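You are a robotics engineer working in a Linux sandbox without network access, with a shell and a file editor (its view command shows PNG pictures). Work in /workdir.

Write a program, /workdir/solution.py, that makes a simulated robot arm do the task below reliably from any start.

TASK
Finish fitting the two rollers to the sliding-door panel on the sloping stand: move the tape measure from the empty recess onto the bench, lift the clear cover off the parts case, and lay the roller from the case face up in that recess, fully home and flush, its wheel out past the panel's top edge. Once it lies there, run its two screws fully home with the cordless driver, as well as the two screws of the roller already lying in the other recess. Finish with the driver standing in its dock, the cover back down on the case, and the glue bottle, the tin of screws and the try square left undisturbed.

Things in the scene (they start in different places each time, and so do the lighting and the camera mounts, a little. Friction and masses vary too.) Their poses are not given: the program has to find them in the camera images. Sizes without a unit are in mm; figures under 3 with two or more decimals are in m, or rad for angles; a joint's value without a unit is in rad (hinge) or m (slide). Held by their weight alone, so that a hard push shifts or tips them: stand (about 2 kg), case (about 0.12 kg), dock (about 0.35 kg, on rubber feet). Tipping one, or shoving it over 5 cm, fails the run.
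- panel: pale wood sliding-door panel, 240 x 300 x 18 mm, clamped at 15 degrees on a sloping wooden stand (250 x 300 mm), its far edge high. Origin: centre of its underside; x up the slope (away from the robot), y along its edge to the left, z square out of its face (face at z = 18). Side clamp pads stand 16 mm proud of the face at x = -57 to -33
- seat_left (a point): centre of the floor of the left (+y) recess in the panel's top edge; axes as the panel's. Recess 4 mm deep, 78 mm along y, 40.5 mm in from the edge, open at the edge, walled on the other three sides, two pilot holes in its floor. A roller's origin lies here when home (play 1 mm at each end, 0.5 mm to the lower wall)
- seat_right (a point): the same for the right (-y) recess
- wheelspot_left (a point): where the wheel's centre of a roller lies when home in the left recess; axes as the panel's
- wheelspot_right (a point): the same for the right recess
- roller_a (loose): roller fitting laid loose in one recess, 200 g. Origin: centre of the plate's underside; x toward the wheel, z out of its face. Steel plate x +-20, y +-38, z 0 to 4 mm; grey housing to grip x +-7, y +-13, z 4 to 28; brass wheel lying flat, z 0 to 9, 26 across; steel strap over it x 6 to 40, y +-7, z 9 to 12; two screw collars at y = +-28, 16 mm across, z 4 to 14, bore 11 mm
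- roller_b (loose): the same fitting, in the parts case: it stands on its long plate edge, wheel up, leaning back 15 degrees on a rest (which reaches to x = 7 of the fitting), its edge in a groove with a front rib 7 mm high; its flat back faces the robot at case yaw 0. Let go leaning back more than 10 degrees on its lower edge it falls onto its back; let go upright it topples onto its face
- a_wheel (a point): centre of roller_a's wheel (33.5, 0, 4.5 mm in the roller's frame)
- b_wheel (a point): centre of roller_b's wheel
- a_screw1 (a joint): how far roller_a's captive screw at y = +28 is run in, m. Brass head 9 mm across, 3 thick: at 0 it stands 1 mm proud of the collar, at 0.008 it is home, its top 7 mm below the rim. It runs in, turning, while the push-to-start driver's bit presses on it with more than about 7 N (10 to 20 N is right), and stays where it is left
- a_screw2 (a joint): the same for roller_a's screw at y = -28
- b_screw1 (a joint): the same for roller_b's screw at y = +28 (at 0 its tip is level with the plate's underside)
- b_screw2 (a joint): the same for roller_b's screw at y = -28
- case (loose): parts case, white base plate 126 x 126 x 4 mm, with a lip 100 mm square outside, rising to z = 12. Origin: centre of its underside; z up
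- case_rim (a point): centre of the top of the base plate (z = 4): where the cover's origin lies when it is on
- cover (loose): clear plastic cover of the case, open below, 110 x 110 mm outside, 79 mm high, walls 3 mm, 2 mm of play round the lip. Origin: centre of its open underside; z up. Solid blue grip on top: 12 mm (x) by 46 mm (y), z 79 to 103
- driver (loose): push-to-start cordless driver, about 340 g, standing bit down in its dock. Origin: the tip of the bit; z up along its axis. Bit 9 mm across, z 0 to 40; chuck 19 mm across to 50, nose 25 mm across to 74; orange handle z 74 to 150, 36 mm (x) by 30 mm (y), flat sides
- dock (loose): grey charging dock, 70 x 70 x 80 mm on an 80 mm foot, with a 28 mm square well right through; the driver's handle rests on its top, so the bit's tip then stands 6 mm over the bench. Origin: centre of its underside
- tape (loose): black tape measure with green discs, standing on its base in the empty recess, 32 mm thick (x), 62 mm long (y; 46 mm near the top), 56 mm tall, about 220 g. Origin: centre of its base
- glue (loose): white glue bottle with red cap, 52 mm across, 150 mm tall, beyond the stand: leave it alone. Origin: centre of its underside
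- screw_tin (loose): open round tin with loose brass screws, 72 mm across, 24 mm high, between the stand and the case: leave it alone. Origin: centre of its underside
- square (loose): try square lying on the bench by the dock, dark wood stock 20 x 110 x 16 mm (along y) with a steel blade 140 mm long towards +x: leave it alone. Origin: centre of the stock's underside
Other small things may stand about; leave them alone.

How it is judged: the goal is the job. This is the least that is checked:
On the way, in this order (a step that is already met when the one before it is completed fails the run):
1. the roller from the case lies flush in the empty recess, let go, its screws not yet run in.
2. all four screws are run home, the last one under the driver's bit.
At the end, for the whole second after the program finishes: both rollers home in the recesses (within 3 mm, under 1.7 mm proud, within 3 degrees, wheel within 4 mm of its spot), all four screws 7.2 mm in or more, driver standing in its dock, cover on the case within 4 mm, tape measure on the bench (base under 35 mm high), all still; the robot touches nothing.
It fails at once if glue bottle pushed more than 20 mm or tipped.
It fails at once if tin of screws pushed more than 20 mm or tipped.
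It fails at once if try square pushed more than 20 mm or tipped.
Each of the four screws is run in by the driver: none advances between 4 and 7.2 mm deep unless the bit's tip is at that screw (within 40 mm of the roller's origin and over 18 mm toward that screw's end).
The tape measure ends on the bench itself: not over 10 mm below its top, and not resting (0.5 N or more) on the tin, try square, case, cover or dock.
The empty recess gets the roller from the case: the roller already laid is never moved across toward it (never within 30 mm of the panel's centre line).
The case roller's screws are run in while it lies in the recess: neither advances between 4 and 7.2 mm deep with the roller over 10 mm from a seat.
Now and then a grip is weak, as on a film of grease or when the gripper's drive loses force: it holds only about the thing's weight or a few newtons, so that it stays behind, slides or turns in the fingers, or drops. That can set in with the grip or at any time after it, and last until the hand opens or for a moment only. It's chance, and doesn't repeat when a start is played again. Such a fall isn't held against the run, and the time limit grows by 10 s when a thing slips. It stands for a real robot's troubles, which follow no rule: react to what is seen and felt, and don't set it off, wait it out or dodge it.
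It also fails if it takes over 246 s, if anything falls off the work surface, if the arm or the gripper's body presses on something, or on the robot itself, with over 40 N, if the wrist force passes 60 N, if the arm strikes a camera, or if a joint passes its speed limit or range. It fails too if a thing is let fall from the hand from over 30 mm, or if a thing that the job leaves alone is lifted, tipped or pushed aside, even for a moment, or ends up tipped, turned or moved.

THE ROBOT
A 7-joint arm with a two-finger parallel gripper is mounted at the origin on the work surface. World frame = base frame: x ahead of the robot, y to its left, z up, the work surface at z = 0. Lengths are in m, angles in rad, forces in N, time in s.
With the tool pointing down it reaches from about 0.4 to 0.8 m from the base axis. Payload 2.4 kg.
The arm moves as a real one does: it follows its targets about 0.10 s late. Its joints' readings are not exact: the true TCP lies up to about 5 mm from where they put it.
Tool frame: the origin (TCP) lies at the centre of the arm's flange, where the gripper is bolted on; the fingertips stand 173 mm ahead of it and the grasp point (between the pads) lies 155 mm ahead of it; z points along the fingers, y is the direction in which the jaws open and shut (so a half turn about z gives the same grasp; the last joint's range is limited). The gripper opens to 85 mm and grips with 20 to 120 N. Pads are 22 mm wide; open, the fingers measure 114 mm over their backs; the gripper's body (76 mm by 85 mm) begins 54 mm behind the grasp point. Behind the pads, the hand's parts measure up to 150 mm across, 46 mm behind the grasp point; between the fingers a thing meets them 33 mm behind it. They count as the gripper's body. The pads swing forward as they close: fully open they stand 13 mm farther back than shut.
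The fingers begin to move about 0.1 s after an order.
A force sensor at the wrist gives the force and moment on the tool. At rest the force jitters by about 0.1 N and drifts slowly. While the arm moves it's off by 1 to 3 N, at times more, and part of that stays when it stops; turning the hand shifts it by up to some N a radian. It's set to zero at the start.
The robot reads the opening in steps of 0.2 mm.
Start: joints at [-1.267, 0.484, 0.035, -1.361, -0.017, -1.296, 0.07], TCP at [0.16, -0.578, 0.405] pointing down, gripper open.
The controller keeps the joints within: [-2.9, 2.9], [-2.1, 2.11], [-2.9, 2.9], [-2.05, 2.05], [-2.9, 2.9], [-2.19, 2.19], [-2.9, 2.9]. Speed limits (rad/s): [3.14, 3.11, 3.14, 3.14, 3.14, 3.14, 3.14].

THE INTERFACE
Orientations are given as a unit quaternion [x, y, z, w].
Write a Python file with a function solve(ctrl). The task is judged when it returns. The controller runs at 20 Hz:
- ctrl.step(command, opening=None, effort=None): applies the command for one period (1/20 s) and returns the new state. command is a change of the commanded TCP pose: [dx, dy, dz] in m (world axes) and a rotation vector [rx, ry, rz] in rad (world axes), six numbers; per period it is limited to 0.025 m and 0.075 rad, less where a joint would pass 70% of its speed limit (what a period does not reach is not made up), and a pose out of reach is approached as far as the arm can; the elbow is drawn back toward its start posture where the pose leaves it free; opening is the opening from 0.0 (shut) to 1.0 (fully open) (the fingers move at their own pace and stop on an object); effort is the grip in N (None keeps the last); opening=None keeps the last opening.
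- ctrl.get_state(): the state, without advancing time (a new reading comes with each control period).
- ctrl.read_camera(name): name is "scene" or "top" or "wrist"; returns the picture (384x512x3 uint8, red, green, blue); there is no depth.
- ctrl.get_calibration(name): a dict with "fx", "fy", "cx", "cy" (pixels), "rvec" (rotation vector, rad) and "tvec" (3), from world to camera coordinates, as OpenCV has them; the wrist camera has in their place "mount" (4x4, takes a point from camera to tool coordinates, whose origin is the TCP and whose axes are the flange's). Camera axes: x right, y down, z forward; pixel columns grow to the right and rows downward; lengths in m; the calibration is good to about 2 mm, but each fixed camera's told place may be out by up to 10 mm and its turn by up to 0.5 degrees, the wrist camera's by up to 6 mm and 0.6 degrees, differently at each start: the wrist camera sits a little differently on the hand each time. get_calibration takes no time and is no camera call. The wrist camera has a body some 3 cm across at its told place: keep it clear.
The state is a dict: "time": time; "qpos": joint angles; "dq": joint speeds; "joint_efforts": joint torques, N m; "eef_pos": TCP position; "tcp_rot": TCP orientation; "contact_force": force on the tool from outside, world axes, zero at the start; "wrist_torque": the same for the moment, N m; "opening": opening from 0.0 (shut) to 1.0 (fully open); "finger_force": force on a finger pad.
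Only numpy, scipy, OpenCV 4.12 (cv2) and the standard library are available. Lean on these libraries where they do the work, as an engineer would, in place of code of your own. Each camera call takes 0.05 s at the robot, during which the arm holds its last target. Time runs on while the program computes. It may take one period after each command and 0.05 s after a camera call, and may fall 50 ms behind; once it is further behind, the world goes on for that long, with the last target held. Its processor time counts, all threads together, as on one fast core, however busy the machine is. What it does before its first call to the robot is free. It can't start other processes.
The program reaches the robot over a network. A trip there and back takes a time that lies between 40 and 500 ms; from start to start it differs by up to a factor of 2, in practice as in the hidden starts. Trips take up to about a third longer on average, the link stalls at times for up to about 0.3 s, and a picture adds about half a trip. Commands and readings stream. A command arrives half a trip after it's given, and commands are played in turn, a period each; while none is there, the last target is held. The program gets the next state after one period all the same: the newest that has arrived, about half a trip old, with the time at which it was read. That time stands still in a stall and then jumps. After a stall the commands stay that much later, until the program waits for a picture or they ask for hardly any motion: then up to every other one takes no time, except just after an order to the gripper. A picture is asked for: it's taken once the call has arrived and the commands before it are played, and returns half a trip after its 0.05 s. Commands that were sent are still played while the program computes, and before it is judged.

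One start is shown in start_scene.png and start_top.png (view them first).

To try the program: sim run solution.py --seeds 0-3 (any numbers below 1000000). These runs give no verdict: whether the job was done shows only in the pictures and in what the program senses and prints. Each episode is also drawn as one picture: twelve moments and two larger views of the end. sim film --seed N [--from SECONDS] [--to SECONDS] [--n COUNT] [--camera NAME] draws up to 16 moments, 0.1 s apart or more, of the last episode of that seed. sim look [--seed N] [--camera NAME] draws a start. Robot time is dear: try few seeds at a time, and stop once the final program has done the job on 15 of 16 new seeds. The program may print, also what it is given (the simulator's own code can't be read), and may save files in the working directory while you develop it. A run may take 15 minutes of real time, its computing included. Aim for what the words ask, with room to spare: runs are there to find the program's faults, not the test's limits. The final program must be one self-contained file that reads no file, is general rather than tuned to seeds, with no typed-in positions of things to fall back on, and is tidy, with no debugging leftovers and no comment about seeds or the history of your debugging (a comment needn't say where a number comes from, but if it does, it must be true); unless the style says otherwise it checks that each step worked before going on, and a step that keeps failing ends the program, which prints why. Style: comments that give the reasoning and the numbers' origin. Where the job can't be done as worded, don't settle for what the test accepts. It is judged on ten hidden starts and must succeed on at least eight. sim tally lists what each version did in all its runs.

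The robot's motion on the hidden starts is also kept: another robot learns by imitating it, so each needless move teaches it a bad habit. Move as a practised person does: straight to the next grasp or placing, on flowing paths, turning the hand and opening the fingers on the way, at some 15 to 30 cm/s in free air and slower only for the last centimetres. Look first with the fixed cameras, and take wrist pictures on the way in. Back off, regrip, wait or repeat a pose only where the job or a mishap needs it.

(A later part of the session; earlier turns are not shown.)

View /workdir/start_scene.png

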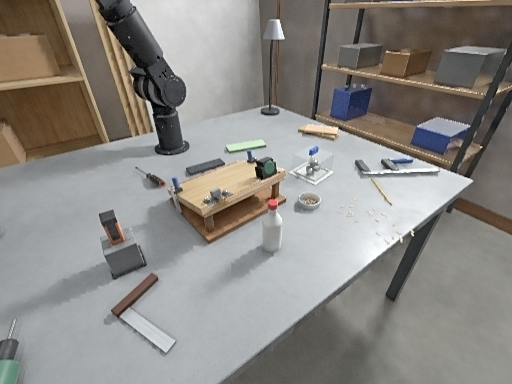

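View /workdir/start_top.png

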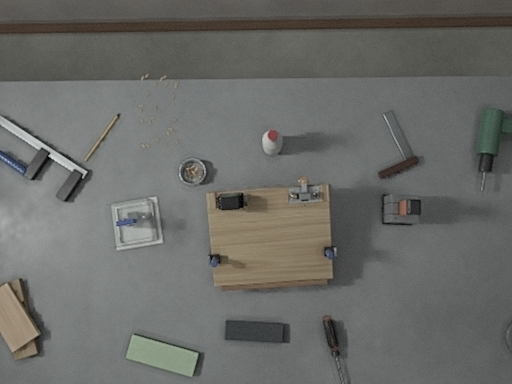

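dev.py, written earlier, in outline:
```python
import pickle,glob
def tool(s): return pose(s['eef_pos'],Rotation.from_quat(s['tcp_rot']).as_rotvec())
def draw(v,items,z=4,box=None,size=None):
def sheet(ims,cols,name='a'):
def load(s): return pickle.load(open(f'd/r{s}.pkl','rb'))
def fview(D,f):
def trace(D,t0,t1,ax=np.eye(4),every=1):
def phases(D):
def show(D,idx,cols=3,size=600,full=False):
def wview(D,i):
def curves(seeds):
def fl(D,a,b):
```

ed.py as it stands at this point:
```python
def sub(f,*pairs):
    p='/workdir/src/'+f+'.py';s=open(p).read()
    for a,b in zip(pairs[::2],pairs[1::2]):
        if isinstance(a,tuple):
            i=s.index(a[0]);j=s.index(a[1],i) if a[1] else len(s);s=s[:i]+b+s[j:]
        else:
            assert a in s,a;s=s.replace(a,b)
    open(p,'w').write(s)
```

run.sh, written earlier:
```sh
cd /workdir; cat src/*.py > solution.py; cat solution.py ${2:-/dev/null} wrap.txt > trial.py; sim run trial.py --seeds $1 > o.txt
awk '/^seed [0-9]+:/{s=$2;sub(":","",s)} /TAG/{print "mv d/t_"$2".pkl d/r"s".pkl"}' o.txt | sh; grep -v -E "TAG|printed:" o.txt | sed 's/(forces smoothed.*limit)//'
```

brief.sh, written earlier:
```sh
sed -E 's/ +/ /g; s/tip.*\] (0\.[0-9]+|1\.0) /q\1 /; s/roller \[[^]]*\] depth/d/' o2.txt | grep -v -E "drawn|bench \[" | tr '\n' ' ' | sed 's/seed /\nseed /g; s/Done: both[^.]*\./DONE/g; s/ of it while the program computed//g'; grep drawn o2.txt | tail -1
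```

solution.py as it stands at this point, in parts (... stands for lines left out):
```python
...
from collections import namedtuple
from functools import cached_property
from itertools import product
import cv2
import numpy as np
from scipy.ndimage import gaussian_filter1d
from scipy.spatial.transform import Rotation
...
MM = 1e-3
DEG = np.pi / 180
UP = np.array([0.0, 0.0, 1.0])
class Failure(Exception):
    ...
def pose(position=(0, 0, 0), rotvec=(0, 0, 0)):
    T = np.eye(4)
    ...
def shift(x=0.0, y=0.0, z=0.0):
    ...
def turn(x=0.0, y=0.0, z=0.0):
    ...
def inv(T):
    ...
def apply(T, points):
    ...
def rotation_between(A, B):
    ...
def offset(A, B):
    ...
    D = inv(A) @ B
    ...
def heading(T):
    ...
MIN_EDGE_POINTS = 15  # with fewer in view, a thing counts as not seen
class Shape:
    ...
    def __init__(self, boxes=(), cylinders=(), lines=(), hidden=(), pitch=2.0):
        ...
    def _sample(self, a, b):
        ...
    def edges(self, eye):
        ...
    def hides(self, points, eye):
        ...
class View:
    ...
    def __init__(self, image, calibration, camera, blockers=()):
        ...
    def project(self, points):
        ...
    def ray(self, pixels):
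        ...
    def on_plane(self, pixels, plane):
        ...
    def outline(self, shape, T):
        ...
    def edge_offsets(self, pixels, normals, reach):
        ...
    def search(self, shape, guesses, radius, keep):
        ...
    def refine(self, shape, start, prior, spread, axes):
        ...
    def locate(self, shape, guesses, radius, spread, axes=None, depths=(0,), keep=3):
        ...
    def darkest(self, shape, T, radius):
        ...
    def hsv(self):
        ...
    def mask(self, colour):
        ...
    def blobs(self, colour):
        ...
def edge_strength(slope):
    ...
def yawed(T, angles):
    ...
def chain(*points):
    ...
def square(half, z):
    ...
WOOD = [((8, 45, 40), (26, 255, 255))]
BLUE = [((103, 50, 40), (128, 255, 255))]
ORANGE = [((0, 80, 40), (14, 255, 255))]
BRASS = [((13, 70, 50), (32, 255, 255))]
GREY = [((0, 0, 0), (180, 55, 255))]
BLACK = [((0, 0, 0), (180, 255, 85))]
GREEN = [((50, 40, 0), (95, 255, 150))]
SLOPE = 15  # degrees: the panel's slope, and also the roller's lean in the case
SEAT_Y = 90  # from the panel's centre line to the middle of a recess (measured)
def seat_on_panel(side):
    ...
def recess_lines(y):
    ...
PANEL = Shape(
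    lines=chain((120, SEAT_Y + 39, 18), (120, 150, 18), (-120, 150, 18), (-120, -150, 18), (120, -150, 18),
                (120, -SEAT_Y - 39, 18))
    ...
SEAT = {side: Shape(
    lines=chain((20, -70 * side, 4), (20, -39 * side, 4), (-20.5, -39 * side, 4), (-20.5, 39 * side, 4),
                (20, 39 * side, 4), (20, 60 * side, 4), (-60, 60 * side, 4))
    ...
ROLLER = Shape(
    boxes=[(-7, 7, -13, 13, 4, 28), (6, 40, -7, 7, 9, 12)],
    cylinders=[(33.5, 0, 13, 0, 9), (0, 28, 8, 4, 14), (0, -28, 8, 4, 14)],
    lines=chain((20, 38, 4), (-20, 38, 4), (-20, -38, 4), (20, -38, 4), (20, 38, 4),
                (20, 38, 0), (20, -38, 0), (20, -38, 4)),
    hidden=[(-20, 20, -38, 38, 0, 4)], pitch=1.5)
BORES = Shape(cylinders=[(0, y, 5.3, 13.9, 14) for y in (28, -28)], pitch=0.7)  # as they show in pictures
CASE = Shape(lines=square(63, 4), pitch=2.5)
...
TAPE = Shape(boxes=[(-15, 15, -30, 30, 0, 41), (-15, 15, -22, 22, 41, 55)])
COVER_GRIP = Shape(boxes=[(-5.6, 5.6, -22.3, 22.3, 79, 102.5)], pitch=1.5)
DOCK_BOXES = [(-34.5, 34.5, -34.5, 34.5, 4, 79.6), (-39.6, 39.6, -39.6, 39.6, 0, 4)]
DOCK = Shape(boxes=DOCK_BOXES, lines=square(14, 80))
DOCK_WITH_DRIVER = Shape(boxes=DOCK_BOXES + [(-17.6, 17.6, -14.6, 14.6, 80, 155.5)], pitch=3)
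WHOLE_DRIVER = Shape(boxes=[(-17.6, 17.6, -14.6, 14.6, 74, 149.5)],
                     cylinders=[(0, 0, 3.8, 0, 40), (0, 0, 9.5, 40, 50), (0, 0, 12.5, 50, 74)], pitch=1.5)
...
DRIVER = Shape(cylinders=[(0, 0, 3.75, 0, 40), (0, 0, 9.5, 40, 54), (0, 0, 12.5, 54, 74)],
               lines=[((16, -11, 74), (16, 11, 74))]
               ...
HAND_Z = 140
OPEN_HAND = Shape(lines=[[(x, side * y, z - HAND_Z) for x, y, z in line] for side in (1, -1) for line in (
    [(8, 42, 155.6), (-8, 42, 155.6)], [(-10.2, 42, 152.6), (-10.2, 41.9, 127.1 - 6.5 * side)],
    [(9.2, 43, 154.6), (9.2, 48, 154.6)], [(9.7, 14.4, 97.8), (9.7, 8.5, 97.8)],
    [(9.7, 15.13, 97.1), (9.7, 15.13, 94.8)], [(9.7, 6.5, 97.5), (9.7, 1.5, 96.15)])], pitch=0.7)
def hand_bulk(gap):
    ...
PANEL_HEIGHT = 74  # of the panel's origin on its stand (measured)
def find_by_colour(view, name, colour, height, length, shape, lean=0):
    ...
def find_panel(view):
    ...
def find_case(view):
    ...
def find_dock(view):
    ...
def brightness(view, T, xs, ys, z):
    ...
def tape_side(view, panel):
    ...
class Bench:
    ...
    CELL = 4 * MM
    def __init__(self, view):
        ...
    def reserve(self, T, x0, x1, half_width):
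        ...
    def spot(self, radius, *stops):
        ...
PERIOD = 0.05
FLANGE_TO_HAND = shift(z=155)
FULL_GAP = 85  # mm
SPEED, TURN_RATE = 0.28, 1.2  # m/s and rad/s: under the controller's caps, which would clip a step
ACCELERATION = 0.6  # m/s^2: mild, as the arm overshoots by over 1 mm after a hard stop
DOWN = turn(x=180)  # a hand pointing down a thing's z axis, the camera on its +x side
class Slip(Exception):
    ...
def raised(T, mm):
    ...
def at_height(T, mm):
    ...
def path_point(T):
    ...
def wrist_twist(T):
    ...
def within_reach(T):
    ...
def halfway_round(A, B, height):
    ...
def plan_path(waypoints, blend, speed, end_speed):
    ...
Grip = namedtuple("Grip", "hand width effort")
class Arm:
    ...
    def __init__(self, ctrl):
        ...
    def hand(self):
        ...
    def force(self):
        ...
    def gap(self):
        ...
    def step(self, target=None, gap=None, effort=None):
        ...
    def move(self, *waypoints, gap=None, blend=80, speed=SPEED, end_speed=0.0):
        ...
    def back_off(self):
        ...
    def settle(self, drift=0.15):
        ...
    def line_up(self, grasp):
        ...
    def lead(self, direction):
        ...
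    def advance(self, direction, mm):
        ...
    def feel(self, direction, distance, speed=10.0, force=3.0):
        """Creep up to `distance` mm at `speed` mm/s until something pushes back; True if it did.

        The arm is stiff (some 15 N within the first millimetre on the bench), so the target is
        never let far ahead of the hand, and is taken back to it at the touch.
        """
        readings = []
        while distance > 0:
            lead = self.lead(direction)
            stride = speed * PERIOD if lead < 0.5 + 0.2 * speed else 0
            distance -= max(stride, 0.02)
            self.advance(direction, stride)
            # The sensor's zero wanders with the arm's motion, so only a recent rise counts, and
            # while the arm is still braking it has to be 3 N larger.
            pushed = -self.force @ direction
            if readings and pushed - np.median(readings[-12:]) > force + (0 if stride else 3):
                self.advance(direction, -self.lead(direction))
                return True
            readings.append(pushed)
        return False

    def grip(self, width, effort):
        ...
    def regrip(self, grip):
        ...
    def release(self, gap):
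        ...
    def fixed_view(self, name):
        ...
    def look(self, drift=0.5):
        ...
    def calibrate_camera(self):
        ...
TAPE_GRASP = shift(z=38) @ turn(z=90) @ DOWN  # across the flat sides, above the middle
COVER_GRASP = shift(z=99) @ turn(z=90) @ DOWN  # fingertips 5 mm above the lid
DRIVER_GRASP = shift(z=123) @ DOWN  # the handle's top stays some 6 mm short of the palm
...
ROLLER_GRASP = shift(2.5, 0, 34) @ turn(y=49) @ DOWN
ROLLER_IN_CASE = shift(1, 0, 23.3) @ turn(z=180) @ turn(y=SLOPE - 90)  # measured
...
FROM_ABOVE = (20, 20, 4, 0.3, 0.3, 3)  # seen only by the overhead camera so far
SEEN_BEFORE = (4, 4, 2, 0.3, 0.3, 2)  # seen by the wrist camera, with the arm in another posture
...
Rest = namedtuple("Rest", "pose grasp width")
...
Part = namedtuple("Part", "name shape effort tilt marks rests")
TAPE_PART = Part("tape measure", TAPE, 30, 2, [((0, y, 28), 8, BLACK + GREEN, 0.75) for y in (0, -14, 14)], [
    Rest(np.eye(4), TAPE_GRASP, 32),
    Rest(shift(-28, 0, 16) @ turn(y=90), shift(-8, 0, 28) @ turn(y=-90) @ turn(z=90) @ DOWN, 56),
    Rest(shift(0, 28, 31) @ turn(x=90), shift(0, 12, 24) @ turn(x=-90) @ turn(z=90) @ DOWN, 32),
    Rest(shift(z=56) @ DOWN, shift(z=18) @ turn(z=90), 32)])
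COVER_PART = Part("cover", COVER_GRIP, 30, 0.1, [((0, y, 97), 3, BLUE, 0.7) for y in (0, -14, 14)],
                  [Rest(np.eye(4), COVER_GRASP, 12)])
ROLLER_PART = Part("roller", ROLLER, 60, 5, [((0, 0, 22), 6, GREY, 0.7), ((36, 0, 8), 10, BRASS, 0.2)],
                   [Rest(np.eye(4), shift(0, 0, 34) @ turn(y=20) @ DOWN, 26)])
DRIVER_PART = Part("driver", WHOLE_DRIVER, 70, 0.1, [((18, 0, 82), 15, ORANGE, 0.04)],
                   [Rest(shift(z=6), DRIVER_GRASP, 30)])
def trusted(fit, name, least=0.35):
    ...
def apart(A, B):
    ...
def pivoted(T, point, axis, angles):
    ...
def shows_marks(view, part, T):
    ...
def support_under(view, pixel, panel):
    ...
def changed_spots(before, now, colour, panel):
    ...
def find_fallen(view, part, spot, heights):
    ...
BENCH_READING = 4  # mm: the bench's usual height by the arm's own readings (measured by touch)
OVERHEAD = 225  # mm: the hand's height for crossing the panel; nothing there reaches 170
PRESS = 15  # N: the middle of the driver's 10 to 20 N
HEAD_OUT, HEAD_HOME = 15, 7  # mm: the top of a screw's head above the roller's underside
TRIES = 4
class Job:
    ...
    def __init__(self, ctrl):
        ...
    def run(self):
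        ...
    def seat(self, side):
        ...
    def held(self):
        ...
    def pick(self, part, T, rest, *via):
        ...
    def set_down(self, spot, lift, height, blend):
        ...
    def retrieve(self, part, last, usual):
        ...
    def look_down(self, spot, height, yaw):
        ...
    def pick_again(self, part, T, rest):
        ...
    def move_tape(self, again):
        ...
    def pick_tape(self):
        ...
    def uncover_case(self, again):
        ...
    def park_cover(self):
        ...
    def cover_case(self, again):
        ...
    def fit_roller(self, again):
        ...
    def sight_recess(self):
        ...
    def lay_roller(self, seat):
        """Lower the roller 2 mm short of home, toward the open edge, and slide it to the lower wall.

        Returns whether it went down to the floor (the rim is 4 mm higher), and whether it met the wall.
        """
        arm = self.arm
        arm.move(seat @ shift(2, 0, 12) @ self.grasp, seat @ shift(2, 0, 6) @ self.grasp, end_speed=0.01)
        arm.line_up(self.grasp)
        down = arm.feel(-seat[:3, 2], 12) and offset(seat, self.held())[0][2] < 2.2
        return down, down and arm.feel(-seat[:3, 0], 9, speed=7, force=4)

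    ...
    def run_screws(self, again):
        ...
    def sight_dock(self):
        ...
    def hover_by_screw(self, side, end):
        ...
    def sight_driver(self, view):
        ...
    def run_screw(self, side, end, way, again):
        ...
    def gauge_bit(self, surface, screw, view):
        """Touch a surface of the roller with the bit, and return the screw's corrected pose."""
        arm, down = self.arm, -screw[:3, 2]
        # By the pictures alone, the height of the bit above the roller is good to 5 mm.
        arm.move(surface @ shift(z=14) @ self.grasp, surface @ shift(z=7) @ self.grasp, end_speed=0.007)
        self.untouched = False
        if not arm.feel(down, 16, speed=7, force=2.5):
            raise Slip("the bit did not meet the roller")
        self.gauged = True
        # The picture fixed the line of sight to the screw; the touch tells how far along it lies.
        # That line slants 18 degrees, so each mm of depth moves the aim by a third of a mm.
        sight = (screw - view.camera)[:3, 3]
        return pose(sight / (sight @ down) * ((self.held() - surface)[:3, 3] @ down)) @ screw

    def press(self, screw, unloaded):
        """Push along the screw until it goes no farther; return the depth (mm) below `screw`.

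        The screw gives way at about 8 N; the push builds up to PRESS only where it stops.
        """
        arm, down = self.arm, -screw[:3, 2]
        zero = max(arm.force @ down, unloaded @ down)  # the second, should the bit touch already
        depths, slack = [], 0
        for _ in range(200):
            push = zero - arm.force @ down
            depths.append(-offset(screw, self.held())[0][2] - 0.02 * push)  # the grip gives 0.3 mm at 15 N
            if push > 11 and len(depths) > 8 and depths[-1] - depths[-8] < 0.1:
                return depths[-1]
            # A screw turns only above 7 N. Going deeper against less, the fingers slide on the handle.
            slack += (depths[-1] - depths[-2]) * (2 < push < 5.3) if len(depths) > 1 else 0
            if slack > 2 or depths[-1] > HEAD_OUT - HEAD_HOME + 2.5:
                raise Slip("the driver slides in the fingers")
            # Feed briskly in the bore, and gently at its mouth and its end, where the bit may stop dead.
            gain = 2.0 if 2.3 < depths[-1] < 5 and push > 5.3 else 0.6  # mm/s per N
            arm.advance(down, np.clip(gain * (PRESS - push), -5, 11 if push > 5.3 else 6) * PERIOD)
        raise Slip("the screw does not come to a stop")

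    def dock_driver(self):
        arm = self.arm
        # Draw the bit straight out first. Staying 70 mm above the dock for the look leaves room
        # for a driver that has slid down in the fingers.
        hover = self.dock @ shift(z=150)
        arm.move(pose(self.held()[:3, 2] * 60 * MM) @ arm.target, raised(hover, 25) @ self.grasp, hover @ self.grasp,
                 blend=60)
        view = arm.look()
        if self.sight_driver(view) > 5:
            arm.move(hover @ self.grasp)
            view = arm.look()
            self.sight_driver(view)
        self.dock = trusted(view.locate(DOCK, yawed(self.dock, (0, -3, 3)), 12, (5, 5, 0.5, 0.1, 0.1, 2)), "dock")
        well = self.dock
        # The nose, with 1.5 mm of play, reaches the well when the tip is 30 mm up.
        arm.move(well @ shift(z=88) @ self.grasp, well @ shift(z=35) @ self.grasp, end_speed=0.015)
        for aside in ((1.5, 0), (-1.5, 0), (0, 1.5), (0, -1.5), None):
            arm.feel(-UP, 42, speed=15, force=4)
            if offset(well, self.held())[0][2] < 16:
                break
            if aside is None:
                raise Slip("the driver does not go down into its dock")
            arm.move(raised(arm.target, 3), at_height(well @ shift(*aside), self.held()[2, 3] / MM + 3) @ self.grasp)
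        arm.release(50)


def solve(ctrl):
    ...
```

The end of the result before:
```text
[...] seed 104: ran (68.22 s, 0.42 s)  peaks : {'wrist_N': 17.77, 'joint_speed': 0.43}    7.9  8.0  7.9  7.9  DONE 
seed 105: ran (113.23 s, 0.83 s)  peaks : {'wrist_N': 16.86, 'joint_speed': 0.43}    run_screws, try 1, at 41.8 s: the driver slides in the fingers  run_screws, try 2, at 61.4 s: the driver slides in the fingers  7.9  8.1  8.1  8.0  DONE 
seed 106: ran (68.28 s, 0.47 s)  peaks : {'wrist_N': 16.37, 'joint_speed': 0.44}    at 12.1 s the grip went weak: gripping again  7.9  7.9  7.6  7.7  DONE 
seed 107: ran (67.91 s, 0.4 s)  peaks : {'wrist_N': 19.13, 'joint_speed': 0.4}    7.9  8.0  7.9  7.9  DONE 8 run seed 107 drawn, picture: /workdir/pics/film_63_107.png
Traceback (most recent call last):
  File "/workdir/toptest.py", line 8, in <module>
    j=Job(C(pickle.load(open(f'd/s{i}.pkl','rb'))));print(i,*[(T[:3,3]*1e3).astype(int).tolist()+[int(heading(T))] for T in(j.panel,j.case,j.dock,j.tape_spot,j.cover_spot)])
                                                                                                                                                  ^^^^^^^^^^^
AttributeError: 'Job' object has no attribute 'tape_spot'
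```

```bash
cd /workdir; export OPENBLAS_NUM_THREADS=1; cat > ends.py <<'E'
import sys,glob,os,cv2,numpy as np
from dev import sheet
ims=[]
for s in range(int(sys.argv[1]),int(sys.argv[2])+1):
    a=cv2.imread(max(glob.glob(f'pics/film_*_{s}.png'),key=os.path.getmtime))[675:,:,::-1];b=np.hstack([a[70:400,190:470],a[70:400,690:1130]]).copy();cv2.putText(b,str(s),(3,18),0,.6,(255,255,0),2);ims.append(b)
sheet(ims,2,'e')
E
python3 ends.py 100 107; sh run.sh 103,105 > o2.txt; sh brief.sh; python3 -c "
from dev import *
curves([103,105])"
```

View /workdir/pics/e.png

View /workdir/pics/a.png

```text

seed 103: ran (67.83 s, 0.44 s)  peaks : {'wrist_N': 21.11, 'joint_speed': 0.42}  held [-1.5 -0.5 -0.7] [0.1 0.8 0.1] 0.64  seat [-1.4 -1.2 2.1] [ 0.1 0. -0.5]  floor True [ 1.7 0. -0.6]  laid [-0.6 0.3] [-0.2 -0.3 0.1]  q0.91 touch [ 0.2 -0. 3.5] d 7.92  screw 1 stopped 7.9 mm in  q0.88 d 7.99  screw 2 stopped 8.0 mm in  q0.91 d 7.83  screw 3 stopped 7.8 mm in  q0.92 d 7.85  screw 4 stopped 7.8 mm in  q0.92 docked [-0. -0.1 6.3]  at 60.6 s the grip went weak: gripping again  covered [-0.1 -0. 3.7] [ 0. -0.1 0. ]  cover [ 0.8 -0.3 4.3]  DONE 
seed 105: ran (68.54 s, 0.41 s)  peaks : {'wrist_N': 16.74, 'joint_speed': 0.43}  held [-0.2 -0.7 -0.1] [0.3 0.6 0.2] 0.65  seat [-4.1 -1.2 1.9] [-0. 0. -0.6]  floor True [ 1.8 -0.1 -0.6]  laid [-0.5 0.1] [ 0.7 -0.4 -0.4]  q0.92 touch [ 0.2 -0. 0.9] d 7.92  screw 1 stopped 7.9 mm in  q0.93 d 8.08  screw 2 stopped 8.1 mm in  q0.93 d 8.02  screw 3 stopped 8.0 mm in  q0.93 d 7.95  screw 4 stopped 8.0 mm in  q0.92 docked [ 0. -0.1 6.2]  covered [-0. 0. 4.4] [-1. -0.2 0.1]  cover [ 1. -0.5 4.1]  DONE 2 run seed 105 drawn, picture: /workdir/pics/film_65_105.png
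```

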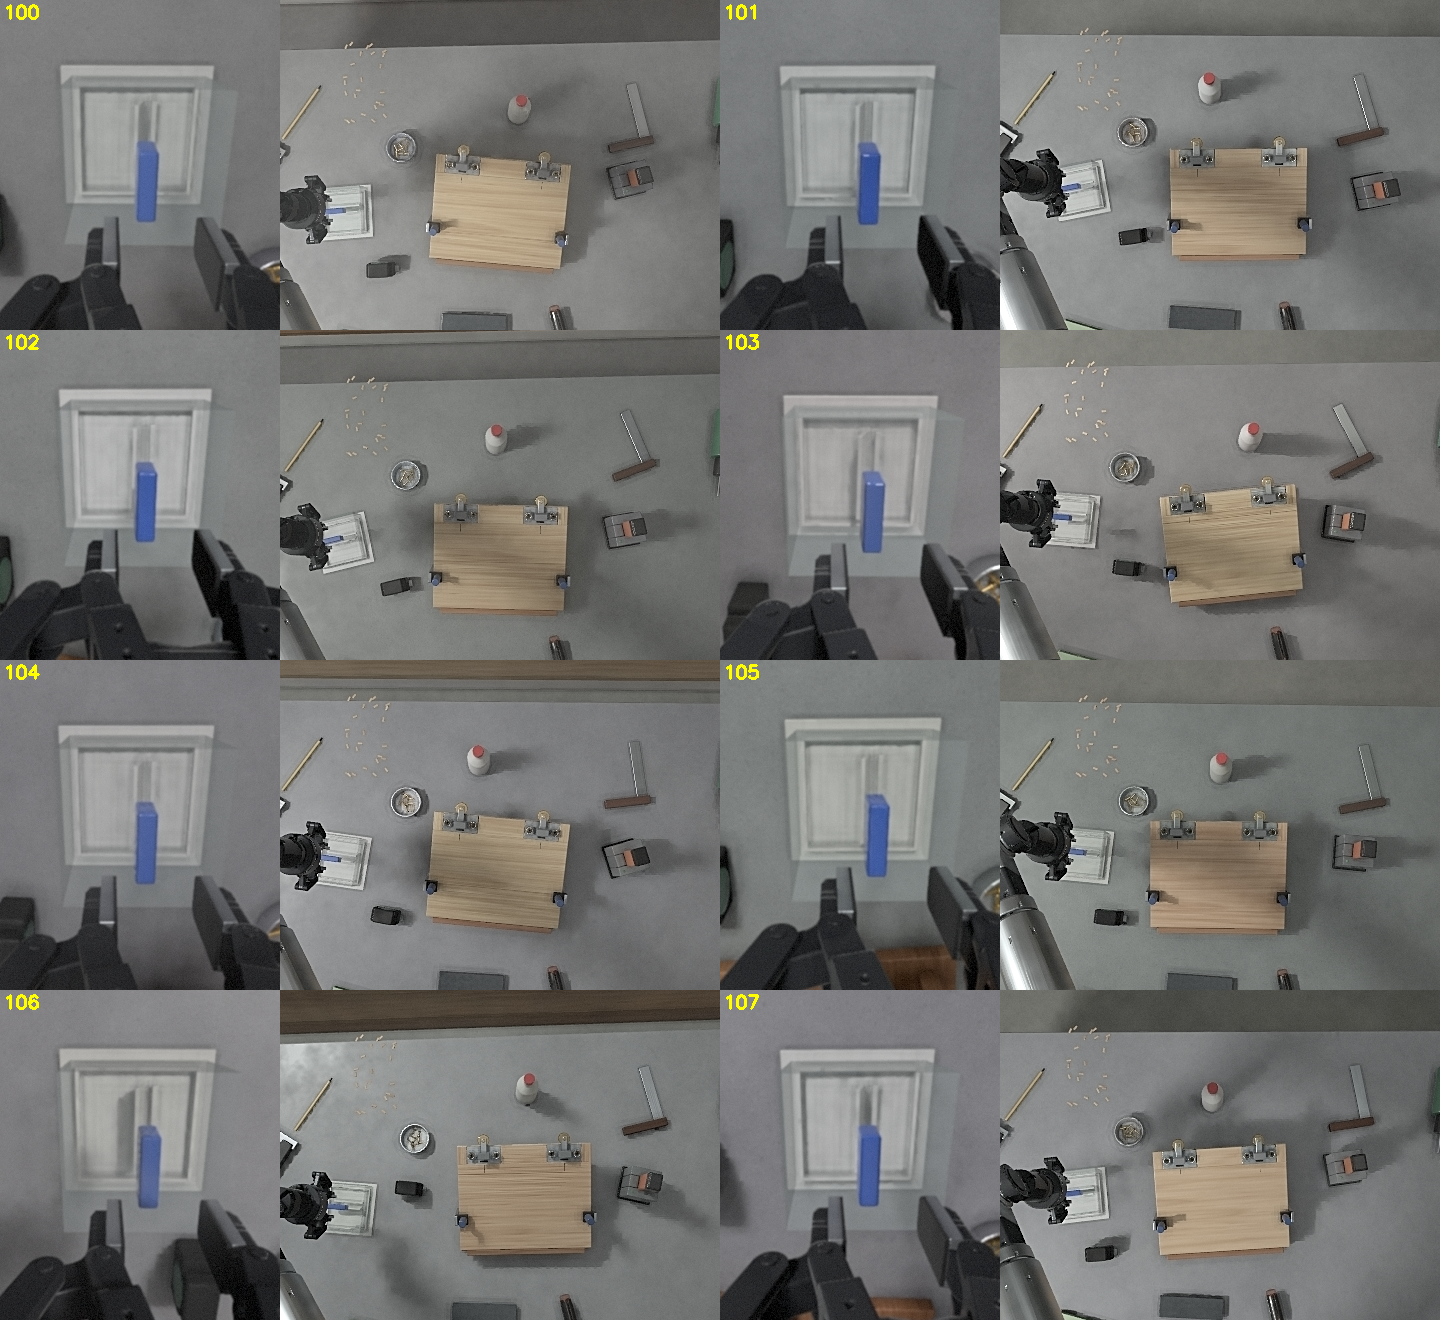

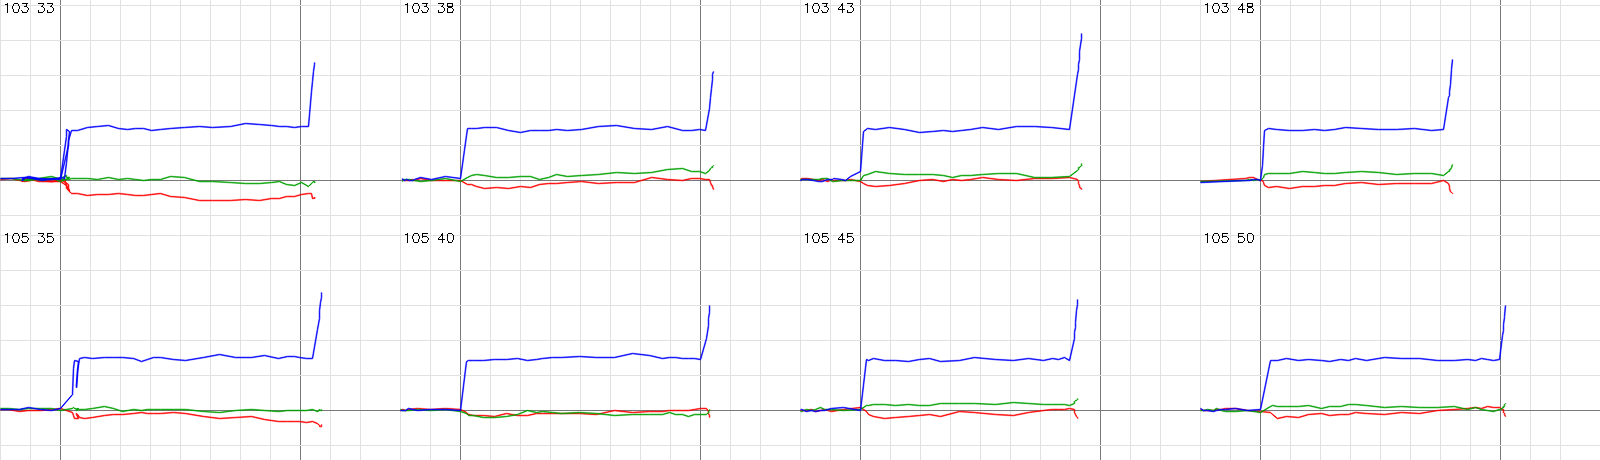

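```bash
cd /workdir; python3 - <<'E'
from ed import sub
sub('d_arm',"force=3.0","force=4.5","        never let far ahead of the hand, and is taken back to it at the touch.\n","        never let far ahead of the hand, and is taken back to it at the touch. `force` has to be\n        above the 3 N by which the sensor errs in motion.\n")
sub('e_job',"speed=7, force=2.5)","speed=7)","arm.feel(-seat[:3, 2], 12)","arm.feel(-seat[:3, 2], 12, force=3.5)","speed=15, force=4)","speed=15)",
"(2 < push < 5.3)","(3 < push < 5.3)",
"# A screw turns only above 7 N. Going deeper against less, the fingers slide on the handle.","# A screw turns only above 7 N. If the hand goes deeper against little more than the\n            # driver's weight (3.3 N), or deeper than a screw can go, the fingers slide on the handle.")
E
cat src/*.py | grep -v '#D$' > solution.py; wc -l src/*.py; sed -n '/^class Job/,$p' solution.py
```

```text
  315 src/a_fit.py
   89 src/b_models.py
   83 src/c_top.py
  271 src/d_arm.py
  602 src/e_job.py
 1360 total
class Job:
    """Each step takes `again`: True after a mishap, when things may have moved or still be held."""

    def __init__(self, ctrl):
        self.arm = Arm(ctrl)
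        self.start = self.arm.hand  # from here the arm hides nothing from the overhead camera
        self.first_view = top = self.arm.fixed_view("top")
        self.arm.calibrate_camera()
        self.panel, self.case, self.dock = find_panel(top), find_case(top), find_dock(top)
        self.side = tape_side(top, self.panel)
        self.bench = Bench(top)
        # Keep clear the stand and the case, and the room beyond each that the slanted hand needs.
        self.bench.reserve(self.panel, -145, 400, 175)
        self.bench.reserve(self.case, -65, 250, 65)
        self.top_error = np.eye(4)  # from the overhead camera's places to the arm's
        self.grasp = self.rest = None  # how the thing in the hand is held, and how it lay
        self.tape = self.seat(self.side)  # where each loose thing was last known to be
        self.cover = self.roller = None
        # The new roller's screws come first: they stand at a known height, which gauges the bit's.
        self.screws = [(side, end) for side in (self.side, -self.side) for end in (self.side, -self.side)]
        self.gauged = False  # whether the bit's length in the present grip has been felt
        self.untouched = True  # whether the first screw still stands at its full height

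    def run(self):
        for step in (self.move_tape, self.uncover_case, self.fit_roller, self.run_screws, self.cover_case):
            for attempt in range(TRIES):
                try:
                    step(again=attempt > 0)
                    break
                except Slip as mishap:
                    print(f"{step.__name__}, try {attempt + 1}, at {self.arm.state['time']:.1f} s: {mishap}")
            else:
                raise Failure(f"{step.__name__} went wrong {TRIES} times")
        self.arm.move(raised(self.arm.target, 60))

    # -- Shared moves ---------------------------------------------------------------------------

    def seat(self, side):
        return self.panel @ seat_on_panel(side)

    def held(self):
        """The pose of the thing in the hand."""
        return self.arm.hand @ inv(self.grasp)

    def pick(self, part, T, rest, *via):
        """Come down on the thing at pose T, the last stretch straight, and grip it."""
        hand = T @ rest.grasp
        self.arm.move(*(via or [hand @ shift(z=-30)]), hand, blend=60)
        self.grasp, self.rest = rest.grasp, rest
        self.arm.grip(rest.width, part.effort)

    def set_down(self, spot, lift, height, blend):
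        """Carry the held thing through `lift` and at `height` to a spot, and lower it by touch."""
        hand = at_height(spot, BENCH_READING) @ self.rest.pose @ self.grasp
        self.arm.move(lift, at_height(hand, height), raised(hand, 6), blend=blend, end_speed=0.01)
        if not self.arm.feel(-UP, 20):
            raise Slip("the bench was not felt")
        self.arm.release(self.rest.width + 22)
        return self.held()

    def retrieve(self, part, last, usual):
        """Find a thing that got away, and return its pose and Rest.

        Most often it has stayed where it `last` was, lying in the `usual` way. If not, the arm
        moves aside and the overhead picture shows what has changed since the start.
        """
        arm = self.arm
        arm.release(max(usual.width, min(arm.gap, 70)) + 12)
        lost = arm.hand
        if apart(lost, last) < 150:
            view = self.look_down(last, OVERHEAD + last[2, 3] / MM / 4, path_point(lost)[5] / DEG)
            T, share = view.locate(part.shape, yawed(last, (0, -5, 5)), 12, (6, 6, 0.5, 0.3, 0.3, 4))
            if share > 0.45 and shows_marks(view, part, T):  # many edges lack contrast even at the exact pose
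                return T, usual
        arm.move(at_height(arm.target, 260), halfway_round(lost, self.start, 260), self.start)
        arm.settle(1)
        marked = part.marks[0][2]
        spots = [self.top_error @ T for T in changed_spots(self.first_view, arm.fixed_view("top"), marked,
                                                            inv(self.top_error) @ self.panel)]
        # Nearest first; changes that the job itself has made count as farther off.
        others = [T for T in (self.tape, self.cover, self.case, self.seat(self.side)) if T is not None]
        spots.sort(key=lambda spot: apart(spot, lost) + 300 * any(apart(spot, T) < 45 for T in others))
        for spot in spots[:5]:
            view = self.look_down(spot, OVERHEAD + spot[2, 3] / MM / 4, np.arctan2(spot[1, 3], spot[0, 3]) / DEG + 90)
            # The case's plate and lip raise a thing by 4 to 12 mm.
            share, T, rest = find_fallen(view, part, spot, (0, 8) if apart(spot, self.case) < 90 else (0,))
            if share > 0.47 and not (part is ROLLER_PART and apart(T, self.seat(-self.side)) < 20):
                return T, rest
        raise Failure(f"the {part.name} is lost, or lies in a way that the hand cannot pick up")

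    def look_down(self, spot, height, yaw):
        """A wrist picture of a spot from `height` mm, the hand no nearer the base than it can reach."""
        place = spot[:3, 3] * max(1, 0.42 / np.hypot(*spot[:2, 3]))
        above = at_height(pose(place) @ turn(z=yaw) @ DOWN, height)
        if abs(wrist_twist(above)) > 150:
            above = above @ turn(z=np.sign(wrist_twist(above)) * 30)
        self.arm.move(at_height(self.arm.target, max(OVERHEAD, self.arm.target[2, 3] / MM)),
                      halfway_round(self.arm.target, above, 250), above, gap=FULL_GAP)
        return self.arm.look()

    def pick_again(self, part, T, rest):
        """Take a closer look at a retrieved thing, and go in by touch, as it may lie among others."""
        arm = self.arm
        # A half turn gives the same grip; only the roller has to be held one way round.
        if part is not ROLLER_PART and abs(wrist_twist(T @ rest.grasp)) > 150:
            rest = rest._replace(grasp=rest.grasp @ turn(z=180))
        # The finger links (150 mm across) and the gripper's body must stay clear of the stand.
        knuckles = np.array([*product((-20, 20), (-75, 75), [-46]), *product((-42, 42), (-42, 42), [-54])]) * MM
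        x, y, z = apply(inv(self.panel) @ T @ rest.grasp, knuckles).T / MM
        if not within_reach(T @ rest.grasp) or ((np.abs(x) < 130) & (np.abs(y) < 158) & (z < 22)).any():
            raise Failure(f"the {part.name} has fallen where the arm cannot grip it")
        above = raised(T @ rest.grasp @ shift(z=-25), 40)
        arm.move(at_height(above, max(arm.target[2, 3], above[2, 3]) / MM), above, gap=rest.width + 16)
        fit = arm.look().locate(part.shape, yawed(T, (0, -4, 4)), 8, (6, 6, 0.5, 0.3, 0.3, 5))
        T = trusted(fit, part.name)
        hand, inward = T @ rest.grasp, (T @ rest.grasp)[:3, 2]
        arm.move(hand @ shift(z=-30), speed=0.1, end_speed=0.015)
        # On a lying roller the open fingers go on until they meet its collars, which sets their depth.
        if arm.feel(inward, 36 if part is ROLLER_PART and T[2, 2] > 0.7 else 30, speed=15):
            arm.move(arm.target @ shift(z=-1.5))
        self.grasp, self.rest = rest.grasp, rest
        if offset(hand, arm.target)[0][2] < -9:
            raise Slip("something is in the way of the fingers")
        arm.grip(rest.width, part.effort)
        return T

    # -- Tape measure and cover -----------------------------------------------------------------

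    def move_tape(self, again):
        arm = self.arm
        if not again:
            self.pick_tape()
        elif not arm.held_gap:
            self.tape, self.rest = self.retrieve(TAPE_PART, self.tape, self.rest or TAPE_PART.rests[0])
            support = self.tape @ inv(self.rest.pose)
            if support[2, 3] < 10 * MM and apart(support, self.case) > 130:
                self.bench.reserve(support, -45, 45, 45)
                return  # it lies flat on the bench, out of the way
            self.tape = self.pick_again(TAPE_PART, self.tape, self.rest)
        spot = self.bench.spot(55, self.tape, self.case) @ turn(z=heading(self.case))
        # Either way round will do: take the one that leaves the hand turned as the cover needs it.
        spot = max((spot, spot @ turn(z=180)), key=lambda T: (T @ self.rest.pose @ self.grasp)[1, 0])
        # Out of the recess square to the panel, so as not to catch its walls.
        lift = arm.target @ shift(z=min(arm.target[2, 3] / MM - OVERHEAD, 0))
        self.tape = self.set_down(self.top_error @ spot, lift, OVERHEAD, blend=80)
        self.bench.reserve(spot, -30, 30, 40)

    def pick_tape(self):
        arm, seat = self.arm, self.seat(self.side)
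        above = seat @ shift(z=75) @ TAPE_GRASP
        arm.move(at_height(above, 255), above, gap=56, blend=200)
        view = arm.look()
        # Wood grain can pass for the edges of so plain a box, so its blackness finds it first.
        tape = view.darkest(TAPE, view.darkest(TAPE, seat, 28), 8)
        fit = view.locate(TAPE, [tape @ turn(z=a) for a in (0, -4, 4)], 3, (4, 4, 3, 0.3, 0.3, 3), axes=seat)
        self.tape = trusted(fit, "tape measure", 0.3)
        view.blockers.append((TAPE, self.tape))
        guess = pose((self.tape - seat)[:3, 3]) @ self.panel
        panel = trusted(view.locate(PANEL, yawed(guess, (0, -0.7, 0.7)), 10, (8, 8, 3, 0.3, 0.3, 1),
                                    depths=range(-6, 7, 2), keep=5), "panel")
        # What the overhead camera got wrong about the panel, it got wrong about the rest too.
        self.top_error = pose((panel - self.panel)[:3, 3] * (1, 1, 0))
        self.panel = panel
        self.case, self.dock = (raised(self.top_error @ T, BENCH_READING) for T in (self.case, self.dock))
        self.pick(TAPE_PART, self.tape, TAPE_PART.rests[0], self.tape @ shift(z=45) @ TAPE_GRASP)

    def uncover_case(self, again):
        arm, upright = self.arm, COVER_PART.rests[0]
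        if not again:
            self.cover = self.case @ shift(z=4)
            arm.move(at_height(arm.target, 165), raised(self.cover @ COVER_GRASP, 55), gap=36)
            view = arm.look()
            self.case = trusted(view.locate(CASE, yawed(self.case, (0, -2, 2)), 18, FROM_ABOVE, depths=(-4, 0, 4)),
                                "case")
            self.cover = trusted(view.locate(COVER_GRIP, [self.case @ shift(z=4)], 5, (2, 2, 1, 0.1, 0.1, 2)), "cover")
            self.pick(COVER_PART, self.cover, upright)
        elif not arm.held_gap:
            self.cover = self.pick_again(COVER_PART, *self.retrieve(COVER_PART, self.cover, upright))
        self.park_cover()

    def park_cover(self):
        spot = self.top_error @ self.bench.spot(85, self.case) @ turn(z=heading(self.case))
        self.grasp = COVER_GRASP  # the cover is the same either way round
        # The roller's wheel stands 72 mm high, so the rim rises 75 mm before it swings aside.
        self.cover = self.set_down(spot, at_height(self.arm.target, 215), 215, blend=30)

    def cover_case(self, again):
        arm, upright = self.arm, COVER_PART.rests[0]
        if not again:
            arm.move(at_height(arm.target, OVERHEAD), at_height(self.cover @ COVER_GRASP, 210),
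                     self.cover @ COVER_GRASP, gap=36, blend=60)
            self.grasp, self.rest = COVER_GRASP, upright
            arm.grip(upright.width, COVER_PART.effort)
        else:
            if not arm.held_gap:
                self.cover = self.pick_again(COVER_PART, *self.retrieve(COVER_PART, self.cover, upright))
                askew = np.linalg.norm(offset(self.case, self.cover)[0]) < 130  # it lay partly on the case
            else:
                askew = True
            if askew:  # standing it on the bench squares it up again
                self.park_cover()
                self.cover = self.pick_again(COVER_PART, self.cover, upright)
            self.grasp = COVER_GRASP
        # 70 mm up, the rim clears the tape measure too, should that stand on the way.
        hover = self.case @ shift(z=70) @ COVER_GRASP
        arm.move(at_height(arm.target, 185), hover, blend=40)
        view = arm.look()
        # The jaws fix the cover's place across the grip; along it, it may have slid.
        cover, _ = view.locate(COVER_GRIP, [self.held()], 4, (0.2, 2, 0.3, 0.1, 0.1, 0.1), axes=self.held())
        self.grasp = inv(cover) @ arm.hand
        view.blockers.append((COVER_GRIP, cover))
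        self.case = trusted(view.locate(CASE, yawed(self.case, range(-6, 7, 2)), 18, (9, 9, 0.5, 0.1, 0.1, 3)), "case")
        arm.move(self.case @ shift(z=45) @ self.grasp, self.case @ shift(z=16) @ self.grasp, end_speed=0.012)
        arm.feel(-UP, 20, speed=12)
        if offset(self.case, self.held())[0][2] > 9:  # 4 mm when down, 12 when caught on the lip
            raise Slip("the cover caught on the lip")
        arm.release(36)
        view = arm.look()
        self.case = trusted(view.locate(CASE, [self.case], 6, SEEN_BEFORE), "case")
        self.cover = self.case @ shift(z=4)
        self.cover = trusted(view.locate(COVER_GRIP, [self.cover], 10, SEEN_BEFORE, depths=(0, -6)), "cover")
        if np.linalg.norm(offset(self.case @ shift(z=4), self.cover)[0]) > 4:
            raise Slip("the cover is not down on the case")

    # -- Roller ---------------------------------------------------------------------------------

    def fit_roller(self, again):
        arm, in_case = self.arm, Rest(ROLLER_IN_CASE, ROLLER_GRASP, 26)
        if not again:
            self.roller, self.rest = self.case @ ROLLER_IN_CASE, in_case
            above = raised(self.roller @ ROLLER_GRASP, 60)
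            arm.move(at_height(arm.target, 165), at_height(above, 155), above, gap=38)
            view = arm.look()
            case = trusted(view.locate(CASE, yawed(self.case, (0, -3, 3)), 12, SEEN_BEFORE, depths=(-3, 0, 3)), "case")
            self.roller = trusted(view.locate(ROLLER, [case @ ROLLER_IN_CASE], 12, (3, 5, 1, 0.5, 1, 2), axes=case),
                                  "roller")
            if not shows_marks(view, ROLLER_PART, self.roller):  # the empty rest has much the same edges
                raise Slip("the roller is not on its rest")
            self.pick(ROLLER_PART, self.roller, in_case, raised(self.roller @ ROLLER_GRASP, 30))
            # Up along the rest and out of the groove, then upright, which draws the arm back in.
            way = [self.roller @ shift(40) @ ROLLER_GRASP, at_height(case @ turn(z=150) @ DOWN, 205)]
        else:
            if not arm.held_gap:
                self.roller = self.pick_again(ROLLER_PART, *self.retrieve(ROLLER_PART, self.roller, self.rest))
            way = [at_height(arm.target, 215)]
        hover = self.seat(self.side) @ shift(3, 0, 22) @ self.grasp
        arm.move(*way, raised(hover, 45), hover)
        # The play is 1 mm at each end. Should the plate catch on the rim, try again a little aside.
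        for attempt, aside in enumerate((0, 0, 1, -1)):
            seat = self.sight_recess()
            down, at_wall = self.lay_roller(seat @ shift(y=aside))
            if down and (at_wall or attempt):  # a weak grip gives way before the wall can be felt
                break
            arm.move(seat @ shift(3, 0, 22) @ self.grasp)
        else:
            raise Slip("the roller does not go down into the recess")
        arm.release(38)
        self.roller, self.rest = seat, ROLLER_PART.rests[0]
        # Distance from the camera is measured poorly, so it is held fixed. A roller that rode up on
        # the 4 mm rim would still show, as a shift across the picture and a roll of 3 degrees.
        view = arm.look()
        roller = trusted(view.locate(ROLLER, [seat], 6, (3, 3, 0.3, 0.5, 1.5, 1.5), axes=view.camera), "roller")
        across = (roller - seat)[:3, 3] @ view.camera[:3, :2] / MM
        if np.abs(across).max() > 2 or np.abs(offset(seat, roller)[1]).max() > 2.2:
            raise Slip("the roller does not lie flush")

    def sight_recess(self):
        """Measure the held roller and the recess in one picture, so that the camera's errors cancel."""
        arm, seat = self.arm, self.seat(self.side)
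        for _ in range(3):
            view = arm.look(0.15)
            expected = self.held()
            fit = view.locate(ROLLER, [expected], 4, (2, 1, 2, 0.5, 3, 0.5), axes=seat)
            if fit[1] < 0.58:  # it may have slid, or swung about the pinched corner of its housing
                swung = view.locate(ROLLER, pivoted(expected, (4, 0, 25), "y", range(-30, 91, 5)), 9,
                                    (5, 1, 5, 1, 5, 1), axes=seat, depths=(-5, 0, 5), keep=6)
                fit = swung if swung[1] > fit[1] + 0.03 else fit
            roller = trusted(fit, "held roller")
            self.grasp = inv(roller) @ arm.hand
            if np.linalg.norm(offset(expected, roller)[1]) < 6:
                break
            hover = seat @ shift(3, 0, 22) @ self.grasp
            if not within_reach(hover):
                raise Failure("the roller has turned so far in the fingers that the arm cannot lay it")
            arm.move(hover)
        view.blockers.append((ROLLER, roller))
        seat = trusted(view.locate(SEAT[self.side], [seat], 12, (4, 4, 3, 0.2, 0.2, 0.5), axes=seat,
                                   depths=range(-9, 10, 3), keep=6), "recess", 0.5)
        self.panel = seat @ inv(seat_on_panel(self.side))
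        return seat

    def lay_roller(self, seat):
        """Lower the roller 2 mm short of home, toward the open edge, and slide it to the lower wall.

        Returns whether it went down to the floor (the rim is 4 mm higher), and whether it met the wall.
        """
        arm = self.arm
        arm.move(seat @ shift(2, 0, 12) @ self.grasp, seat @ shift(2, 0, 6) @ self.grasp, end_speed=0.01)
        arm.line_up(self.grasp)
        down = arm.feel(-seat[:3, 2], 12, force=3.5) and offset(seat, self.held())[0][2] < 2.2
        return down, down and arm.feel(-seat[:3, 0], 9, speed=7, force=4)

    # -- Screws ---------------------------------------------------------------------------------

    def run_screws(self, again):
        arm = self.arm
        if arm.held_gap:  # whatever went wrong, the way to a good grip is through the dock
            self.dock_driver()
        elif again:
            arm.release(50)
        driver = self.sight_dock()
        if self.screws:
            self.gauged = False
            self.pick(DRIVER_PART, driver, DRIVER_PART.rests[0], raised(driver @ DRIVER_GRASP, 55))
            # The bit leaves the well after 74 mm, before the path starts to bend.
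            way = [raised(arm.target, 170), raised(self.hover_by_screw(*self.screws[0]), 20)]
            while self.screws:
                way = self.run_screw(*self.screws[0], way, again)
                del self.screws[0]
            self.dock_driver()

    def sight_dock(self):
        """Go over the dock, and return the pose of the driver that stands in it."""
        self.arm.move(at_height(self.arm.target, max(OVERHEAD, self.arm.target[2, 3] / MM) + 5),
                      self.dock @ shift(z=86) @ DRIVER_GRASP, gap=50)
        view = self.arm.look()
        dock, share = view.locate(DOCK_WITH_DRIVER, yawed(self.dock, (0, -3, 3)), 25, FROM_ABOVE, keep=5)
        if share < 0.55 and not shows_marks(view, DRIVER_PART, dock @ shift(z=6)):
            raise Failure("the driver is not in its dock, and the hand cannot stand a fallen driver up")
        self.dock = trusted((dock, share), "dock")
        view.blockers.append((DOCK, dock))
        return trusted(view.locate(WHOLE_DRIVER, yawed(dock @ shift(z=6), (0, -5, 5)), 3, (1, 1, 0.3, 0.1, 0.1, 5)),
                       "driver")

    def hover_by_screw(self, side, end):
        """Down-slope of the screw and above the housing: the bit shows against wood and hides nothing."""
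        return self.seat(side) @ shift(-20, 28 * end, 36) @ self.grasp

    def sight_driver(self, view):
        """Measure how the driver sits in the jaws, often a degree askew; return its tip's shift in mm."""
        expected = self.held()
        # Its depth is poorly seen from behind, and is kept unless the picture clearly says otherwise.
        guesses = [T for rolled in pivoted(expected, (0, 0, 123), "x", (0, -1, 1))
                   for T in pivoted(rolled, (0, 0, 123), "y", (0, -0.7, 0.7))]
        fit = view.locate(DRIVER, guesses, 3, (3, 3, 0.1, 1.5, 1, 0.1), axes=expected, keep=5)
        if fit[1] < 0.65:
            guesses = [T @ shift(z=z) for T in pivoted(expected, (0, 0, 123), "y", range(-24, 25, 3))
                       for z in range(-24, 9, 4)]
            slid = view.locate(DRIVER, guesses, 8, (8, 3, 3, 1.5, 3, 0.1), axes=expected, keep=8)
            fit = slid if slid[1] > fit[1] + 0.05 else fit
        driver = trusted(fit, "held driver")
        self.grasp = inv(driver) @ self.arm.hand
        view.blockers.append((WHOLE_DRIVER, driver))
        return np.linalg.norm(offset(expected, driver)[0])

    def run_screw(self, side, end, way, again):
        """Run one screw home, and return the waypoint that draws the bit out of its collar."""
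        arm = self.arm
        # The bit has 1 mm of play in the bore. Should it stop on the rim, look again; and if a
        # fresh grip has not helped either, try a little aside.
        for aside in [(0, 0), (0, 0)] + again * [(0, -1), (-1, 0), (1, 0), (0, 1)]:
            arm.move(*way, self.hover_by_screw(side, end), blend=60 if len(way) > 1 else 14)
            view = arm.look(0.15)
            unloaded = arm.force
            if self.sight_driver(view) > (1.4 if self.gauged else 5):  # sightings repeat to 0.6 mm
                raise Slip("the driver has shifted in the fingers")
            seat = self.seat(side)
            roller = trusted(view.locate(ROLLER, [seat], 8, (4, 4, 0.1 if self.gauged else 2, 0.1, 0.1, 1), axes=seat),
                             "roller")
            # Shadows pull the whole outline aside by up to 1 mm; the bores themselves are what counts.
            roller, _ = view.locate(BORES, [roller], 1, (1, 1, 0.01, 0.01, 0.01, 1), axes=seat)
            screw = pose(apply(roller, np.array([0, 28 * end, HEAD_OUT]) * MM) - seat[:3, 3]) @ seat @ shift(*aside)
            if self.gauged:
                way = [screw @ shift(z=10), screw @ shift(z=2)]
            elif self.untouched:
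                screw = self.gauge_bit(screw, screw, view)
                # If the aim has moved, lift off, or friction would hold the bit where it touched.
                way = [screw @ shift(z=1.5)] if np.linalg.norm(offset(screw, self.held())[0]) > 0.4 else []
            else:  # after a regrip no screw's height is known, but that of the housing's top is
                housing = screw @ shift(0, -28 * end, 28 - HEAD_OUT)
                screw = self.gauge_bit(housing, screw, view)
                way = [screw @ shift(0, -28 * end, 22), screw @ shift(z=22), screw @ shift(z=2)]
            if way:
                arm.move(*(T @ self.grasp for T in way), blend=12)
                arm.line_up(self.grasp)
            error = self.press(screw, unloaded) - (HEAD_OUT - HEAD_HOME)
            home = error > -1.5  # below the rim, 7 mm higher, only the end of its travel stops a screw
            # What was felt of the roller's height serves for the next look, and the next screw.
            self.panel = self.panel @ shift(z=offset(seat, screw)[0][2] - HEAD_OUT - home * error)
            way = [screw @ shift(z=22) @ self.grasp]
            if home:
                print(f"screw {5 - len(self.screws)} stopped {HEAD_OUT - HEAD_HOME + error:.1f} mm in")
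                return way
        raise Slip("the bit keeps stopping short")

    def gauge_bit(self, surface, screw, view):
        """Touch a surface of the roller with the bit, and return the screw's corrected pose."""
        arm, down = self.arm, -screw[:3, 2]
        # By the pictures alone, the height of the bit above the roller is good to 5 mm.
        arm.move(surface @ shift(z=14) @ self.grasp, surface @ shift(z=7) @ self.grasp, end_speed=0.007)
        self.untouched = False
        if not arm.feel(down, 16, speed=7):
            raise Slip("the bit did not meet the roller")
        self.gauged = True
        # The picture fixed the line of sight to the screw; the touch tells how far along it lies.
        # That line slants 18 degrees, so each mm of depth moves the aim by a third of a mm.
        sight = (screw - view.camera)[:3, 3]
        return pose(sight / (sight @ down) * ((self.held() - surface)[:3, 3] @ down)) @ screw

    def press(self, screw, unloaded):
        """Push along the screw until it goes no farther; return the depth (mm) below `screw`.

        The screw gives way at about 8 N; the push builds up to PRESS only where it stops.
        """
        arm, down = self.arm, -screw[:3, 2]
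        zero = max(arm.force @ down, unloaded @ down)  # the second, should the bit touch already
        depths, slack = [], 0
        for _ in range(200):
            push = zero - arm.force @ down
            depths.append(-offset(screw, self.held())[0][2] - 0.02 * push)  # the grip gives 0.3 mm at 15 N
            if push > 11 and len(depths) > 8 and depths[-1] - depths[-8] < 0.1:
                return depths[-1]
            # A screw turns only above 7 N. If the hand goes deeper against little more than the
            # driver's weight (3.3 N), or deeper than a screw can go, the fingers slide on the handle.
            slack += (depths[-1] - depths[-2]) * (3 < push < 5.3) if len(depths) > 1 else 0
            if slack > 2 or depths[-1] > HEAD_OUT - HEAD_HOME + 2.5:
                raise Slip("the driver slides in the fingers")
            # Feed briskly in the bore, and gently at its mouth and its end, where the bit may stop dead.
            gain = 2.0 if 2.3 < depths[-1] < 5 and push > 5.3 else 0.6  # mm/s per N
            arm.advance(down, np.clip(gain * (PRESS - push), -5, 11 if push > 5.3 else 6) * PERIOD)
        raise Slip("the screw does not come to a stop")

    def dock_driver(self):
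        arm = self.arm
        # Draw the bit straight out first. Staying 70 mm above the dock for the look leaves room
        # for a driver that has slid down in the fingers.
        hover = self.dock @ shift(z=150)
        arm.move(pose(self.held()[:3, 2] * 60 * MM) @ arm.target, raised(hover, 25) @ self.grasp, hover @ self.grasp,
                 blend=60)
        view = arm.look()
        if self.sight_driver(view) > 5:
            arm.move(hover @ self.grasp)
            view = arm.look()
            self.sight_driver(view)
        self.dock = trusted(view.locate(DOCK, yawed(self.dock, (0, -3, 3)), 12, (5, 5, 0.5, 0.1, 0.1, 2)), "dock")
        well = self.dock
        # The nose, with 1.5 mm of play, reaches the well when the tip is 30 mm up.
        arm.move(well @ shift(z=88) @ self.grasp, well @ shift(z=35) @ self.grasp, end_speed=0.015)
        for aside in ((1.5, 0), (-1.5, 0), (0, 1.5), (0, -1.5), None):
            arm.feel(-UP, 42, speed=15)
            if offset(well, self.held())[0][2] < 16:
                break
            if aside is None:
                raise Slip("the driver does not go down into its dock")
            arm.move(raised(arm.target, 3), at_height(well @ shift(*aside), self.held()[2, 3] / MM + 3) @ self.grasp)
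        arm.release(50)


def solve(ctrl):
    try:
        Job(ctrl).run()
        print("Done: both rollers are screwed home, the driver is docked and the case is covered.")
    except Failure as failure:
        print(f"Stopped: {failure}")
```

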